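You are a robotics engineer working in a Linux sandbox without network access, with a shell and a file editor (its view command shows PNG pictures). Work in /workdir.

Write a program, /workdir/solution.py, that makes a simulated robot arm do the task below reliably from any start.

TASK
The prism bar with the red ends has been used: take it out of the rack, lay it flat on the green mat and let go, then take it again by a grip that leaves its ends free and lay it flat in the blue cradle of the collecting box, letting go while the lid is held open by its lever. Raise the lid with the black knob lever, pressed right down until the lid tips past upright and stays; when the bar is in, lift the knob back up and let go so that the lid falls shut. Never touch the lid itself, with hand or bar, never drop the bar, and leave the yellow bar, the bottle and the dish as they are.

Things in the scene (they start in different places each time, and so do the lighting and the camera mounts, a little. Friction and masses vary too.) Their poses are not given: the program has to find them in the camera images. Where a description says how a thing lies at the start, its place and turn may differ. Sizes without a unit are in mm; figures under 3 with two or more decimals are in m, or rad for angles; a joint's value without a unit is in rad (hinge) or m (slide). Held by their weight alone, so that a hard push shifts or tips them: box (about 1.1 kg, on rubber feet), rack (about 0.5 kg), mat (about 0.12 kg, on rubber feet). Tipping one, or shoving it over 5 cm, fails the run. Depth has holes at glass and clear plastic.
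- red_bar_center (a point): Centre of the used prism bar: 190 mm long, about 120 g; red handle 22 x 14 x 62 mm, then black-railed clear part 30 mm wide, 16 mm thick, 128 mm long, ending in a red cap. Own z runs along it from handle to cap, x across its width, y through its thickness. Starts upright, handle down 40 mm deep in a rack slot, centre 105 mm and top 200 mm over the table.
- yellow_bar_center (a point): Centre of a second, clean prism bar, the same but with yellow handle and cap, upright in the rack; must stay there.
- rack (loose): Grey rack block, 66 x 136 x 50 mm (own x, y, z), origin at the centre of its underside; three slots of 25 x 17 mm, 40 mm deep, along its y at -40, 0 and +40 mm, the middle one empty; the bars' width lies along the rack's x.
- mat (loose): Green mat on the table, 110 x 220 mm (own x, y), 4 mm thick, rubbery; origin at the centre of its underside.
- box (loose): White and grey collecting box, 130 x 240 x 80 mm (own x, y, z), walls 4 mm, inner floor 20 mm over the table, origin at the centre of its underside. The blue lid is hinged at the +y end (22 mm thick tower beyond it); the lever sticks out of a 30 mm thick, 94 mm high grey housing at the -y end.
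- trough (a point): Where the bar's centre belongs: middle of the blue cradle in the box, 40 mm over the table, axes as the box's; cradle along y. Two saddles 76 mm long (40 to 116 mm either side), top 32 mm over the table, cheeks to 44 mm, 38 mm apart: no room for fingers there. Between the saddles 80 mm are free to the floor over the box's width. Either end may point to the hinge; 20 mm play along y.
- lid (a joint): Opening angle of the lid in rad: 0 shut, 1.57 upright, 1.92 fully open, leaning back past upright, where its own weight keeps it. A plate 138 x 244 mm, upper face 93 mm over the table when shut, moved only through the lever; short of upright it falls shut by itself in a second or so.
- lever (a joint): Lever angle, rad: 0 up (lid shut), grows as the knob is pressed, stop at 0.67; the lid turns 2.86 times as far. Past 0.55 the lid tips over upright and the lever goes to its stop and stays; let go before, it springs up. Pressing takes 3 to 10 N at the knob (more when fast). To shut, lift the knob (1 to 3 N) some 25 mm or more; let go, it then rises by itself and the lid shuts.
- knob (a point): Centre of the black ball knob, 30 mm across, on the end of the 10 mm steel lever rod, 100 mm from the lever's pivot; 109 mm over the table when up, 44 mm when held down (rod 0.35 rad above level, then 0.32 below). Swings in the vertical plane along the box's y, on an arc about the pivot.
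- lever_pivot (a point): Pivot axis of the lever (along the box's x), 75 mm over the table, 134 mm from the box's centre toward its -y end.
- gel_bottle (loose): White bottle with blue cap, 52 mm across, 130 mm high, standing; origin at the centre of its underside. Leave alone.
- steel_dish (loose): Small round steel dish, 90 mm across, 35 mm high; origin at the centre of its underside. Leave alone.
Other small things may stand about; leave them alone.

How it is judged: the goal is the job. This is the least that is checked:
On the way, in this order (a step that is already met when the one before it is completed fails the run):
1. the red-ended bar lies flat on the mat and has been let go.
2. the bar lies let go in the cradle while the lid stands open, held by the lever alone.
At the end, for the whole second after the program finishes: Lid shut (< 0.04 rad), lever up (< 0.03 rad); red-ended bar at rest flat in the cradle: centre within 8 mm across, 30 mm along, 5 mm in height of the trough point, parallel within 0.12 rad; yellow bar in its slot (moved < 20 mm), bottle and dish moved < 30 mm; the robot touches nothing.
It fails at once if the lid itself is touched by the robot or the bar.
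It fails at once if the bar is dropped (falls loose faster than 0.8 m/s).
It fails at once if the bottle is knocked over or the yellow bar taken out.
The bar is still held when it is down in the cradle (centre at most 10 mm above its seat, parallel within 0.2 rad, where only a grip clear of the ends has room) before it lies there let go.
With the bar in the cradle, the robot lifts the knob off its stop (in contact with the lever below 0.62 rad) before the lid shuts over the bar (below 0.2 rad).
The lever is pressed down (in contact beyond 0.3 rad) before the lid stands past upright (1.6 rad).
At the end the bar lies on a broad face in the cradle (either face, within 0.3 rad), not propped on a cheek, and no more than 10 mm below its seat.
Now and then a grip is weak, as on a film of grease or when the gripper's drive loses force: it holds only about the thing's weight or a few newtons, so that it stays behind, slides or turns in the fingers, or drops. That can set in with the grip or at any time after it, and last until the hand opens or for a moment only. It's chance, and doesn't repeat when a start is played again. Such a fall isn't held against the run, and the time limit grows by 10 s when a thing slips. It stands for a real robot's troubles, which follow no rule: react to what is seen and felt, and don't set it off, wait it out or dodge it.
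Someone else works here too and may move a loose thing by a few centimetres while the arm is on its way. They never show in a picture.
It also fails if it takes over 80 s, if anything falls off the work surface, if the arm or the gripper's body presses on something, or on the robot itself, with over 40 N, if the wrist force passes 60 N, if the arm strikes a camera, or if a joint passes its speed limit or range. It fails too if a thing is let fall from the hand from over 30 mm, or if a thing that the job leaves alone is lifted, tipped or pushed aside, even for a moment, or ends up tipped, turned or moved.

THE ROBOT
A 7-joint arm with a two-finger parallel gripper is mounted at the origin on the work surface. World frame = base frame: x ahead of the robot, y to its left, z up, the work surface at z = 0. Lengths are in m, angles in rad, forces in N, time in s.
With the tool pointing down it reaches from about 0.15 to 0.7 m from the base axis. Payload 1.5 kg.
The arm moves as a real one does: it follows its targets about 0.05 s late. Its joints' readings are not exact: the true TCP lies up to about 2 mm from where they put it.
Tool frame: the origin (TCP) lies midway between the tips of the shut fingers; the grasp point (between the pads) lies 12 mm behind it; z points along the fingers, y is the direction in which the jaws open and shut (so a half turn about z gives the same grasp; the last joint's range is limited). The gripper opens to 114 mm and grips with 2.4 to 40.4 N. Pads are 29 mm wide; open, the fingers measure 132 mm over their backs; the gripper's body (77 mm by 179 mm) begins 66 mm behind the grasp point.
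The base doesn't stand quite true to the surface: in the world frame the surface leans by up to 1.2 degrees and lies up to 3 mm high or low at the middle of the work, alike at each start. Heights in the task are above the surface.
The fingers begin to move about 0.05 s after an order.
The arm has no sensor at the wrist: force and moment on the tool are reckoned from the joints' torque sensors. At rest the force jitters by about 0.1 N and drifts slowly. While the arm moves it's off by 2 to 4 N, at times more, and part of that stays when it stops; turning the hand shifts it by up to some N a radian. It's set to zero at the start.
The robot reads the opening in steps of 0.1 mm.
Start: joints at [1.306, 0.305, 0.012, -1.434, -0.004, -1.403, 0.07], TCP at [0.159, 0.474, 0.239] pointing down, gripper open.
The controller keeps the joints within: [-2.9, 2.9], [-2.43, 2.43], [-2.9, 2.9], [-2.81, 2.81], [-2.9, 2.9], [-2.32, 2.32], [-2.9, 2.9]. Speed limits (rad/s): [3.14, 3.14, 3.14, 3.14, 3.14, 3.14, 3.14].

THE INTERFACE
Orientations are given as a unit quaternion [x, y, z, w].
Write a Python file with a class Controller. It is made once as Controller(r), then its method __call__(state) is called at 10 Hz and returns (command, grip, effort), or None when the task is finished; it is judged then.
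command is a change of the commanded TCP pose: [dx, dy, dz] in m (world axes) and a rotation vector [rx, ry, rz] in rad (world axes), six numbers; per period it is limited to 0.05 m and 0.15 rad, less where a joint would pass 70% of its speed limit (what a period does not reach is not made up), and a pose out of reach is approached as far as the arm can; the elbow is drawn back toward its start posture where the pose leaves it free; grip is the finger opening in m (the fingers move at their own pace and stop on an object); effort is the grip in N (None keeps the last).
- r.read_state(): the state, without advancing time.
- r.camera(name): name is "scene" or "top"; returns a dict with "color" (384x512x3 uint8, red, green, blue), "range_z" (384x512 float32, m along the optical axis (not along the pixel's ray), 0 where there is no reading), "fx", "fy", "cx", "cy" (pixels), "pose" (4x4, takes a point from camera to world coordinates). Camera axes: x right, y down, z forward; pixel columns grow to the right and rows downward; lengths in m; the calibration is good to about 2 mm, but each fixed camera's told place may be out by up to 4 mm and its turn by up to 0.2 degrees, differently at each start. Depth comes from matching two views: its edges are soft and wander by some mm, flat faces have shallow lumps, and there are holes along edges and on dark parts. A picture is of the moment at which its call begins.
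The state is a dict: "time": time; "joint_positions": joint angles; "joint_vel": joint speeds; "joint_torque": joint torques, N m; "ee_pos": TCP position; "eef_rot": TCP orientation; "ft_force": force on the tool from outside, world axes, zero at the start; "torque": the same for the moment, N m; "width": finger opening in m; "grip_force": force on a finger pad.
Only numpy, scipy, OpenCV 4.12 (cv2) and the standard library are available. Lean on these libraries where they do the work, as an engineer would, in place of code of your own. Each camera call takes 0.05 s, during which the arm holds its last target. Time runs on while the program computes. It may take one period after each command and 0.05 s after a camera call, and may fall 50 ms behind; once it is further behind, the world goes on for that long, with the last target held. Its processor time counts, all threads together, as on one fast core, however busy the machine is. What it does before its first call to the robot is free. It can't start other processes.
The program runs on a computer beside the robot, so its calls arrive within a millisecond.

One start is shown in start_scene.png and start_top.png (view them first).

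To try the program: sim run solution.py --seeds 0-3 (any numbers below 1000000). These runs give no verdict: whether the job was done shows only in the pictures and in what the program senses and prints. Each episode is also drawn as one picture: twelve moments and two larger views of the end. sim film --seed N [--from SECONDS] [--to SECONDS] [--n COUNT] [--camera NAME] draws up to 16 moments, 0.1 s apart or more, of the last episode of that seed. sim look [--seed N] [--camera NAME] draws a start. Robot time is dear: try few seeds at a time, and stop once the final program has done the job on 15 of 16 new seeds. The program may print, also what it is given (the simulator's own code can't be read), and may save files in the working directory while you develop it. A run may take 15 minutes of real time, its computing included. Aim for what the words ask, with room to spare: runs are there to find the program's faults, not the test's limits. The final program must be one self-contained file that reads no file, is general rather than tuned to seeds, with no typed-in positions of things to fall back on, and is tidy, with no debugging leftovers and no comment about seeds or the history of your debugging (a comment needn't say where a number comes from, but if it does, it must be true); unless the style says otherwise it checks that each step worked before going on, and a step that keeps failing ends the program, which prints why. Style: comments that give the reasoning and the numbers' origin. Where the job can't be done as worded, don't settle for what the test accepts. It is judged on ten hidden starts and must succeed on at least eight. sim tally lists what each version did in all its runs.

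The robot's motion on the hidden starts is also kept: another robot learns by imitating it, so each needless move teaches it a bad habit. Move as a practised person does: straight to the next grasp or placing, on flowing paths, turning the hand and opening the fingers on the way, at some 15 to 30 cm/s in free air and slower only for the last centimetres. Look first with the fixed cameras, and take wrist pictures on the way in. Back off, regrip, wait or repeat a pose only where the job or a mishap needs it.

View /workdir/start_scene.png

View /workdir/start_top.png

```bash
cd /workdir; ls -la; sim --help; sim run --help; sim film --help; sim look --help; nproc; python3 -V; python3 -c "import matplotlib"
```

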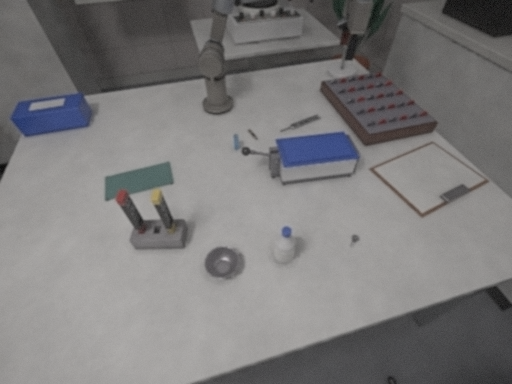

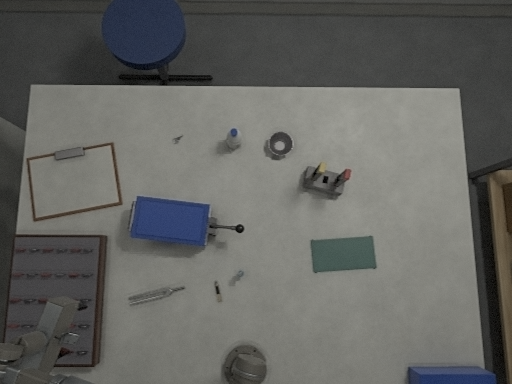

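```text
total 480
drwxr-xr-x  3 agent agent   4096 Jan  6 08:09 .
drwxr-xr-x 23 root  root    4096 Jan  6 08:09 ..
drwxr-xr-x  2 agent agent   4096 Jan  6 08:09 pics
-rw-r--r--  1 agent agent 242803 Jan  1  1970 start_scene.png
-rw-r--r--  1 agent agent 231663 Jan  1  1970 start_top.png
usage: sim [-h] {run,look,film,tally} ...

positional arguments:
  {run,look,film,tally}

options:
  -h, --help            show this help message and exit
usage: sim run [-h] [--seeds SEEDS] [--film] program

positional arguments:
  program

options:
  -h, --help     show this help message and exit
  --seeds SEEDS
  --film
usage: sim film [-h] [--seed SEED] [--from START] [--to STOP] [--n N]
                [--camera CAMERA]

options:
  -h, --help       show this help message and exit
  --seed SEED
  --from START
  --to STOP
  --n N
  --camera CAMERA
usage: sim look [-h] [--seed SEED] [--camera CAMERA]

options:
  -h, --help       show this help message and exit
  --seed SEED
  --camera CAMERA
4
Python 3.13.15
Traceback (most recent call last):
  File "<string>", line 1, in <module>
    import matplotlib
ModuleNotFoundError: No module named 'matplotlib'
```

```bash
cd /workdir; mkdir -p data; cat > cap.py <<'E'
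import numpy as np, pickle, time
class Controller:
    def __init__(s, r):
        s.r=r
        d={'state':r.read_state()}
        for k in range(3):
            for n in ('scene','top'):
                d[n+str(k)]=r.camera(n)
        tag='%.4f_%.4f'%tuple(d['top0']['pose'][:2,3])
        pickle.dump(d,open('/workdir/data/cap_%d.pkl'%int(time.time()*1000),'wb'))
        print(tag, d['state'])
        for n in ('scene0','top0'):
            print({k:v for k,v in d[n].items() if k not in('color','range_z')})
    def __call__(s,st): return None
E
sim run cap.py --seeds 0-7; ls data pics
```

```text
seed 0: ran (1.6 s)
  peaks (forces smoothed over 0.04 s; joint_speed as a share of its limit): {'wrist_N': 0.51, 'joint_speed': 0.01}
  printed:
    0.3247_-0.0144 {'time': 0.0, 'joint_positions': array([ 1.30355469e+00,  3.09514325e-01,  1.45431832e-02, -1.43398236e+00,
            1.32917844e-03, -1.39998065e+00,  6.82599018e-02]), 'joint_vel': array([ 3.41743363e-03, -7.21540723e-05, -1.87722033e-03,  1.18249339e-03,
            4.10643394e-03,  5.85908801e-03, -2.99055893e-03]), 'joint_torque': array([  0.36902762, -15.69036103,  -0.48856919,  10.51132321,
            -0.36421361,  -0.03735149,   0.02080812]), 'ee_pos': array([0.15724886, 0.4757302 , 0.23591191]), 'eef_rot': array([ 0.81127411,  0.58465821, -0.00254636, -0.00161575]), 'ft_force': array([0., 0., 0.]), 'torque': array([-0.00402182, -0.00260146, -0.00604945]), 'grip_force': 0.0, 'width': 0.11424}
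    {'fx': 273.63778285865675, 'fy': 273.63778285865675, 'cx': 258.17596142587354, 'cy': 188.4349833357026, 'pose': array([[ 0.2362244 ,  0.75835606, -0.60753117,  1.06177084],
           [ 0.97151264, -0.17209566,  0.16293025, -0.1358356 ],
           [ 0.01900566, -0.62871232, -0.77740569,  0.71075872],
           [ 0.        ,  0.        ,  0.        ,  1.        ]])}
    {'fx': 402.70873562907207, 'fy': 402.70873562907207, 'cx': 248.05565720523438, 'cy': 186.64758851403192, 'pose': array([[ 0.01243019, -0.98264308,  0.18508936,  0.32474272],
           [-0.99988598, -0.01062777,  0.01072708, -0.01439059],
           [-0.00857381, -0.1852016 , -0.98266315,  1.42481504],
           [ 0.        ,  0.        ,  0.        ,  1.        ]])}
seed 1: ran (1.6 s)
  peaks (forces smoothed over 0.04 s; joint_speed as a share of its limit): {'wrist_N': 0.51, 'joint_speed': 0.01}
  printed:
    0.3269_0.0057 {'time': 0.0, 'joint_positions': array([ 1.30355768e+00,  3.09517067e-01,  1.45390110e-02, -1.43398534e+00,
            1.33002356e-03, -1.39997274e+00,  6.82539886e-02]), 'joint_vel': array([ 0.00359462,  0.00037783,  0.00043447,  0.0022307 ,  0.00425853,
            0.00493937, -0.00264343]), 'joint_torque': array([  0.37202536, -15.66805497,  -0.47784585,  10.5378761 ,
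            -0.34434365,  -0.0287844 ,   0.02045887]), 'ee_pos': array([0.15724933, 0.47573133, 0.23590952]), 'eef_rot': array([ 0.81127272,  0.58466014, -0.00254539, -0.0016163 ]), 'ft_force': array([0., 0., 0.]), 'torque': array([ 0.00596966, -0.0136583 ,  0.00404095]), 'grip_force': 0.0, 'width': 0.11424}
    {'fx': 273.63778285865675, 'fy': 273.63778285865675, 'cx': 258.17596142587354, 'cy': 188.4349833357026, 'pose': array([[ 0.23416635,  0.78602169, -0.57213287,  1.04501423],
           [ 0.9721949 , -0.18824069,  0.13929294, -0.11569432],
           [ 0.00178859, -0.58884237, -0.80824592,  0.71300285],
           [ 0.        ,  0.        ,  0.        ,  1.        ]])}
    {'fx': 402.70873562907207, 'fy': 402.70873562907207, 'cx': 248.05565720523438, 'cy': 186.64758851403192, 'pose': array([[ 0.01372157, -0.98176586,  0.18959828,  0.32687721],
           [-0.99980683, -0.01613988, -0.01121666,  0.00569166],
           [ 0.01407223, -0.18940775, -0.98179768,  1.40852375],
           [ 0.        ,  0.        ,  0.        ,  1.        ]])}
seed 2: ran (1.6 s)
  peaks (forces smoothed over 0.04 s; joint_speed as a share of its limit): {'wrist_N': 0.51, 'joint_speed': 0.01}
  printed:
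    0.3230_-0.0220 {'time': 0.0, 'joint_positions': array([ 1.30356171e+00,  3.09517169e-01,  1.45409351e-02, -1.43398264e+00,
            1.32676867e-03, -1.39997034e+00,  6.82559823e-02]), 'joint_vel': array([ 0.0053844 ,  0.00086126, -0.00014762,  0.00029916,  0.00410895,
            0.00432113, -0.00301797]), 'joint_torque': array([ 3.68625208e-01, -1.56885294e+01, -5.11184036e-01,  1.05110799e+01,
           -3.58102626e-01, -3.58376114e-02, -3.31942123e-03]), 'ee_pos': array([0.15724805, 0.47573385, 0.23591051]), 'eef_rot': array([ 0.81127144,  0.58466193, -0.00254263, -0.00161688]), 'ft_force': array([0., 0., 0.]), 'torque': array([ 0.00150344,  0.00784353, -0.00427188]), 'grip_force': 0.0, 'width': 0.11424}
    {'fx': 273.63778285865675, 'fy': 273.63778285865675, 'cx': 258.17596142587354, 'cy': 188.4349833357026, 'pose': array([[ 0.23457753,  0.77078403, -0.59233888,  1.03499925],
           [ 0.97177328, -0.17020212,  0.16336442, -0.11117349],
           [ 0.02510135, -0.61394072, -0.78895292,  0.70701752],
           [ 0.        ,  0.        ,  0.        ,  1.        ]])}
    {'fx': 402.70873562907207, 'fy': 402.70873562907207, 'cx': 248.05565720523438, 'cy': 186.64758851403192, 'pose': array([[ 0.00319253, -0.98292607,  0.18397324,  0.32296418],
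           [-0.99936844,  0.00337499,  0.03537404, -0.02199914],
           [-0.03539098, -0.18396998, -0.98229452,  1.40719111],
           [ 0.        ,  0.        ,  0.        ,  1.        ]])}
seed 3: ran (1.6 s)
  peaks (forces smoothed over 0.04 s; joint_speed as a share of its limit): {'wrist_N': 0.51, 'joint_speed': 0.01}
  printed:
    0.3520_-0.0273 {'time': 0.0, 'joint_positions': array([ 1.30355881e+00,  3.09516631e-01,  1.45379470e-02, -1.43398298e+00,
            1.33405005e-03, -1.39997432e+00,  6.82569257e-02]), 'joint_vel': array([ 0.00475194,  0.0011004 , -0.00111286,  0.00058127,  0.00352193,
            0.00328242, -0.00317598]), 'joint_torque': array([  0.39127168, -15.67900395,  -0.49953828,  10.49070883,
            -0.35868254,  -0.02289061,   0.02511424]), 'ee_pos': array([0.15724812, 0.47573196, 0.2359105 ]), 'eef_rot': array([ 0.81127374,  0.58465871, -0.00254608, -0.00161809]), 'ft_force': array([0., 0., 0.]), 'torque': array([-0.00397307, -0.00552328, -0.00844606]), 'grip_force': 0.0, 'width': 0.11424}
    {'fx': 273.63778285865675, 'fy': 273.63778285865675, 'cx': 258.17596142587354, 'cy': 188.4349833357026, 'pose': array([[ 0.20327026,  0.76678124, -0.60887415,  1.05153439],
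           [ 0.9790726 , -0.15289007,  0.13431857, -0.11104526],
           [ 0.00990215, -0.62343496, -0.78181251,  0.70677323],
           [ 0.        ,  0.        ,  0.        ,  1.        ]])}
    {'fx': 402.70873562907207, 'fy': 402.70873562907207, 'cx': 248.05565720523438, 'cy': 186.64758851403192, 'pose': array([[ 0.01402927, -0.9885477 ,  0.15025522,  0.3520013 ],
           [-0.9997781 , -0.01150668,  0.01764498, -0.02725587],
           [-0.01571397, -0.15046943, -0.98848977,  1.44004331],
           [ 0.        ,  0.        ,  0.        ,  1.        ]])}
seed 4: ran (1.6 s)
  peaks (forces smoothed over 0.04 s; joint_speed as a share of its limit): {'wrist_N': 0.51, 'joint_speed': 0.01}
  printed:
    0.3415_-0.0222 {'time': 0.0, 'joint_positions': array([ 1.30355839e+00,  3.09517193e-01,  1.45400903e-02, -1.43398058e+00,
            1.33064762e-03, -1.39997452e+00,  6.82504336e-02]), 'joint_vel': array([ 0.00427877, -0.00010841, -0.00143001,  0.00146825,  0.00398664,
            0.00377694, -0.00317912]), 'joint_torque': array([ 3.76630129e-01, -1.57065818e+01, -5.07689645e-01,  1.05151706e+01,
           -3.68829851e-01, -6.47212469e-03, -8.72306378e-03]), 'ee_pos': array([0.15724867, 0.47573292, 0.23591115]), 'eef_rot': array([ 0.81127121,  0.58466224, -0.00254459, -0.00161758]), 'ft_force': array([0., 0., 0.]), 'torque': array([ 0.01568785, -0.01126767,  0.01684695]), 'grip_force': 0.0, 'width': 0.11424}
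    {'fx': 273.63778285865675, 'fy': 273.63778285865675, 'cx': 258.17596142587354, 'cy': 188.4349833357026, 'pose': array([[ 0.18656841,  0.73430762, -0.65267492,  1.07684397],
           [ 0.98209321, -0.12169748,  0.14381461, -0.12119554],
           [ 0.02617527, -0.66781887, -0.74386344,  0.70140162],
           [ 0.        ,  0.        ,  0.        ,  1.        ]])}
    {'fx': 402.70873562907207, 'fy': 402.70873562907207, 'cx': 248.05565720523438, 'cy': 186.64758851403192, 'pose': array([[-0.02655529, -0.98252216,  0.18424174,  0.34147149],
           [-0.99955036,  0.02866519,  0.00879733, -0.02217292],
           [-0.0139249 , -0.18392528, -0.98284159,  1.43248599],
           [ 0.        ,  0.        ,  0.        ,  1.        ]])}
seed 5: ran (1.6 s)
  peaks (forces smoothed over 0.04 s; joint_speed as a share of its limit): {'wrist_N': 0.51, 'joint_speed': 0.01}
  printed:
    0.3291_-0.0142 {'time': 0.0, 'joint_positions': array([ 1.30355903e+00,  3.09514020e-01,  1.45393124e-02, -1.43398755e+00,
            1.33121594e-03, -1.39997828e+00,  6.82495275e-02]), 'joint_vel': array([ 0.00403479, -0.00064439, -0.00050529,  0.00116361,  0.00405601,
            0.00249147, -0.00388162]), 'joint_torque': array([  0.38593393, -15.71199958,  -0.48724578,  10.48044148,
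            -0.37285503,  -0.04137729,   0.02991089]), 'ee_pos': array([0.15724751, 0.47572906, 0.2359102 ]), 'eef_rot': array([ 0.81127099,  0.58466254, -0.00254758, -0.00161528]), 'ft_force': array([0., 0., 0.]), 'torque': array([-0.0013258 ,  0.00354876,  0.00568869]), 'grip_force': 0.0, 'width': 0.11424}
    {'fx': 273.63778285865675, 'fy': 273.63778285865675, 'cx': 258.17596142587354, 'cy': 188.4349833357026, 'pose': array([[ 0.20799739,  0.75727306, -0.61909175,  1.07305163],
           [ 0.97804844, -0.15287679,  0.14159783, -0.11745392],
           [ 0.01258346, -0.6349537 , -0.77244771,  0.70813254],
           [ 0.        ,  0.        ,  0.        ,  1.        ]])}
    {'fx': 402.70873562907207, 'fy': 402.70873562907207, 'cx': 248.05565720523438, 'cy': 186.64758851403192, 'pose': array([[-0.00551138, -0.98421658,  0.1768823 ,  0.32914278],
           [-0.99997125,  0.0063458 ,  0.00415203, -0.01419834],
           [-0.00520895, -0.17685433, -0.98422325,  1.43980898],
           [ 0.        ,  0.        ,  0.        ,  1.        ]])}
seed 6: ran (1.6 s)
  peaks (forces smoothed over 0.04 s; joint_speed as a share of its limit): {'wrist_N': 0.51, 'joint_speed': 0.01}
  printed:
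    0.3224_-0.0102 {'time': 0.0, 'joint_positions': array([ 1.30355442e+00,  3.09513529e-01,  1.45392044e-02, -1.43398427e+00,
            1.32577444e-03, -1.39997086e+00,  6.82547037e-02]), 'joint_vel': array([ 0.00470897, -0.00020326, -0.0012604 ,  0.00155788,  0.00376854,
            0.00370291, -0.00306437]), 'joint_torque': array([ 3.95546759e-01, -1.56692109e+01, -4.87617244e-01,  1.05153247e+01,
           -3.82711518e-01, -2.44038174e-02,  4.88520383e-03]), 'ee_pos': array([0.15725233, 0.47573141, 0.23591182]), 'eef_rot': array([ 0.81127362,  0.5846589 , -0.00254155, -0.00161678]), 'ft_force': array([0., 0., 0.]), 'torque': array([0.00690177, 0.00251163, 0.00320109]), 'grip_force': 0.0, 'width': 0.11424}
    {'fx': 273.63778285865675, 'fy': 273.63778285865675, 'cx': 258.17596142587354, 'cy': 188.4349833357026, 'pose': array([[ 0.18928908,  0.7665757 , -0.6136215 ,  1.0632566 ],
           [ 0.98163881, -0.13274172,  0.13698499, -0.10961262],
           [ 0.02355619, -0.62828444, -0.77762701,  0.71629089],
           [ 0.        ,  0.        ,  0.        ,  1.        ]])}
    {'fx': 402.70873562907207, 'fy': 402.70873562907207, 'cx': 248.05565720523438, 'cy': 186.64758851403192, 'pose': array([[ 1.73617234e-02, -9.79391461e-01,  2.01223600e-01,
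             3.22429360e-01],
           [-9.99846482e-01, -1.74820578e-02,  1.17918558e-03,
            -1.01724963e-02],
           [ 2.36291831e-03, -2.01213181e-01, -9.79544625e-01,
             1.40532953e+00],
           [ 0.00000000e+00,  0.00000000e+00,  0.00000000e+00,
             1.00000000e+00]])}
seed 7: ran (1.6 s)
  peaks (forces smoothed over 0.04 s; joint_speed as a share of its limit): {'wrist_N': 0.51, 'joint_speed': 0.01}
  printed:
    0.3135_-0.0139 {'time': 0.0, 'joint_positions': array([ 1.30355552e+00,  3.09517295e-01,  1.45385669e-02, -1.43398869e+00,
            1.33067174e-03, -1.39997731e+00,  6.82545464e-02]), 'joint_vel': array([ 0.00468394,  0.00053601,  0.00012058,  0.00048808,  0.00396843,
            0.00449368, -0.00363286]), 'joint_torque': array([  0.41479746, -15.70399656,  -0.52471568,  10.53596663,
            -0.37046992,  -0.06133279,   0.02244757]), 'ee_pos': array([0.15724966, 0.4757283 , 0.23590817]), 'eef_rot': array([ 0.81127366,  0.58465882, -0.00254868, -0.0016139 ]), 'ft_force': array([0., 0., 0.]), 'torque': array([-0.00842481,  0.00564197,  0.01528445]), 'grip_force': 0.0, 'width': 0.11424}
    {'fx': 273.63778285865675, 'fy': 273.63778285865675, 'cx': 258.17596142587354, 'cy': 188.4349833357026, 'pose': array([[ 0.26891973,  0.75944499, -0.59238964,  1.03596001],
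           [ 0.96315592, -0.21432955,  0.16246085, -0.12908426],
           [-0.00358652, -0.61425251, -0.78910138,  0.68795769],
           [ 0.        ,  0.        ,  0.        ,  1.        ]])}
    {'fx': 402.70873562907207, 'fy': 402.70873562907207, 'cx': 248.05565720523438, 'cy': 186.64758851403192, 'pose': array([[ 0.02789867, -0.9794564 ,  0.19971687,  0.31352155],
           [-0.99943114, -0.02354391,  0.02414702, -0.01386408],
           [-0.01894883, -0.20027693, -0.97955607,  1.4154395 ],
           [ 0.        ,  0.        ,  0.        ,  1.        ]])}
8 run
data:
cap_1799222989788.pkl
cap_1799222989798.pkl
cap_1799222989875.pkl
cap_1799222989887.pkl
cap_1799222996304.pkl
cap_1799222996366.pkl
cap_1799222996648.pkl
cap_1799222996780.pkl

pics:
```

```bash
cd /workdir; cat > load.py <<'E'
import pickle,glob,numpy as np,cv2
tags=['0.3247','0.3269','0.3230','0.3520','0.3415','0.3291','0.3224','0.3135']
def load():
    out={}
    for f in sorted(glob.glob('data/cap_*.pkl')):
        d=pickle.load(open(f,'rb')); t='%.4f'%d['top0']['pose'][0,3]
        out[tags.index(t) if t in tags else len(out)]=d
    return out
E
python3 -c "
from load import *
D=load()
for n in ('top0','scene0'):
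    ims=[D[i][n]['color'][...,::-1] for i in range(8)]
    cv2.imwrite(n+'.png',np.vstack([np.hstack(ims[:3]),np.hstack(ims[3:6]),np.hstack(ims[6:]+[ims[0]*0])]))
"; ls -R pics data
```

View /workdir/top0.png

View /workdir/scene0.png

```text
data:
cap_1799222989788.pkl
cap_1799222989798.pkl
cap_1799222989875.pkl
cap_1799222989887.pkl
cap_1799222996304.pkl
cap_1799222996366.pkl
cap_1799222996648.pkl
cap_1799222996780.pkl

pics:
```

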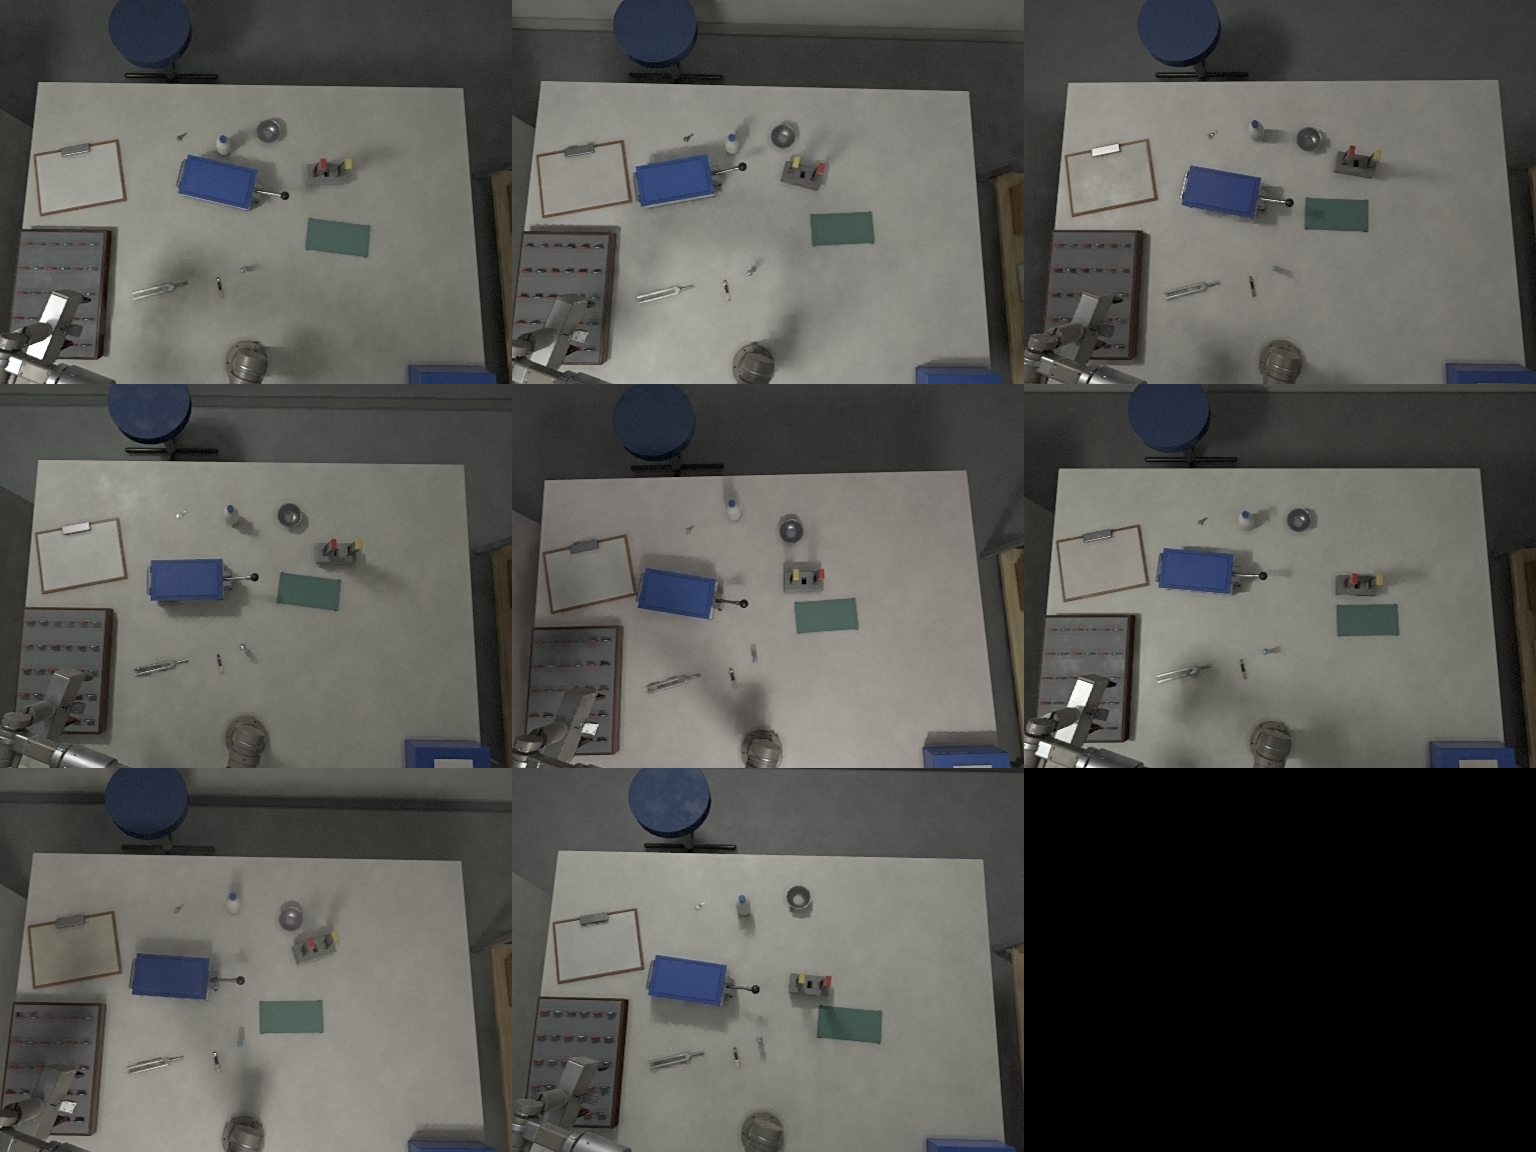

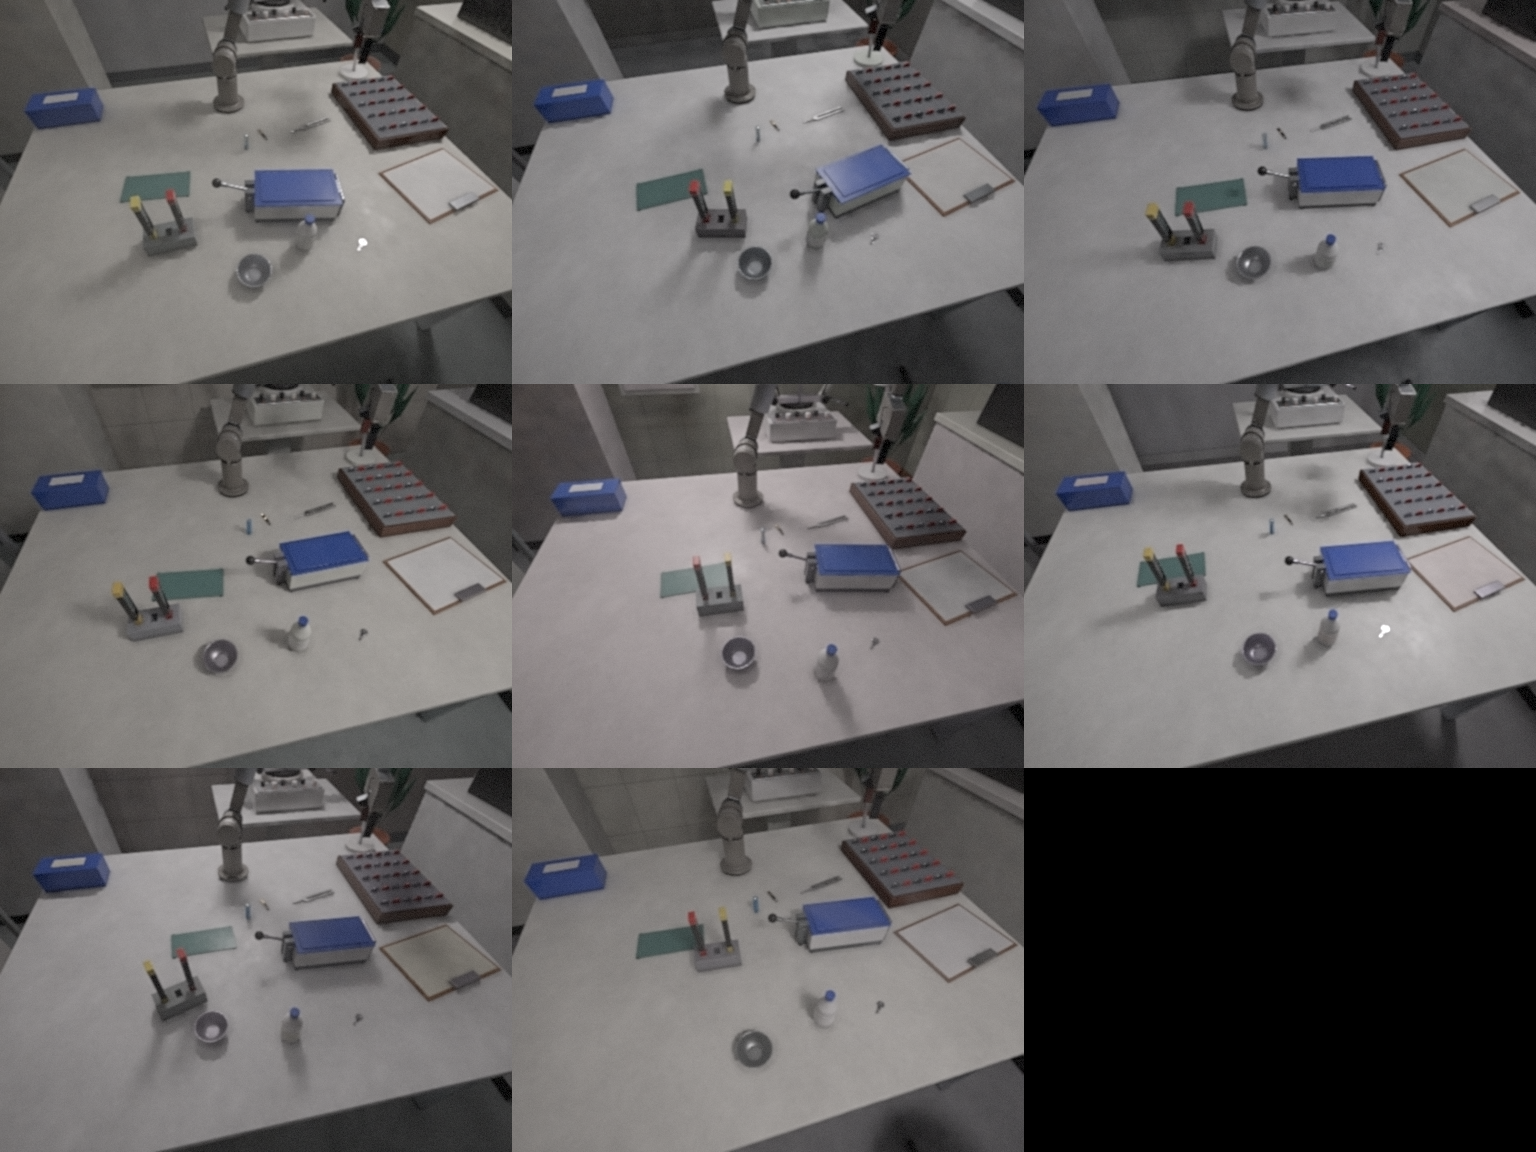

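```bash
cd /workdir; cat >> load.py <<'E'
def cloud(c):
    v,u=np.mgrid[:384,:512]; z=c['range_z']
    P=np.stack([(u-c['cx'])/c['fx']*z,(v-c['cy'])/c['fy']*z,z],-1)@c['pose'][:3,:3].T+c['pose'][:3,3]
    P[z==0]=np.nan
    return P
def hm(P,lo=-.01,hi=.22):
    z=P[...,2]; im=cv2.applyColorMap(np.clip((np.nan_to_num(z)-lo)/(hi-lo)*255,0,255).astype(np.uint8),cv2.COLORMAP_TURBO); im[np.isnan(z)]=255; return im
E
python3 -c "
from load import *
D=load()
for n,(x0,y0,x1,y1) in (('top0',(150,110,390,270)),('scene0',(110,140,350,300))):
    c=D[0][n]
    a=c['color'][y0:y1,x0:x1,::-1]; b=hm(cloud(c))[y0:y1,x0:x1]
    cv2.imwrite(n+'.png',cv2.resize(np.vstack([a,b]),None,fx=5,fy=5,interpolation=cv2.INTER_NEAREST))
for i in range(8):
  for n in ('top0','scene0'):
    P=cloud(D[i][n]).reshape(-1,3); P=P[np.isfinite(P[:,2])]
    P=P[(P[:,0]>.15)&(P[:,0]<.8)&(abs(P[:,1])<.45)&(abs(P[:,2])<.02)]
    m=np.ones(len(P),bool); A=np.c_[P[:,0]-.45,P[:,1],np.ones(len(P))]
    for k in range(5):
        w=np.linalg.lstsq(A[m],P[m,2],rcond=None)[0]; e=A@w-P[:,2]; m=abs(e)<2.5*e[m].std()
    print(i,n,w.round(4),e[m].std().round(4), np.nanstd((D[i][n]['range_z']-D[i][n[:-1]+'1']['range_z'])[150:200,400:430]))
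"
```

View /workdir/top0.png

View /workdir/scene0.png

```text
0 top0 [0.0166 0.0084 0.0003] 0.0033 0.1508347
0 scene0 [0.0173 0.012  0.001 ] 0.0014 0.08373443
1 top0 [ 0.0186  0.0118 -0.006 ] 0.0032 0.13615915
1 scene0 [ 0.0197  0.0104 -0.0053] 0.0014 0.09897102
2 top0 [ 0.0179  0.0102 -0.0036] 0.0032 0.15594651
2 scene0 [ 0.0166  0.0122 -0.0006] 0.0014 0.07092205
3 top0 [0.0172 0.0084 0.0029] 0.0032 0.11833779
3 scene0 [ 0.0182  0.0077 -0.0035] 0.0014 0.08100012
4 top0 [ 0.0166  0.0094 -0.0055] 0.0033 0.14169887
4 scene0 [0.017  0.0095 0.0009] 0.0014 0.09386098
5 top0 [ 0.0182  0.0092 -0.004 ] 0.0033 0.15252522
5 scene0 [ 0.0167  0.009  -0.001 ] 0.0014 0.08620542
6 top0 [0.0198 0.0078 0.0013] 0.0032 0.1397581
6 scene0 [0.019  0.0107 0.0014] 0.0013 0.08419015
7 top0 [ 0.0213  0.008  -0.004 ] 0.0032 0.13460214
7 scene0 [ 0.0164  0.0096 -0.0026] 0.0013 0.056042243
```

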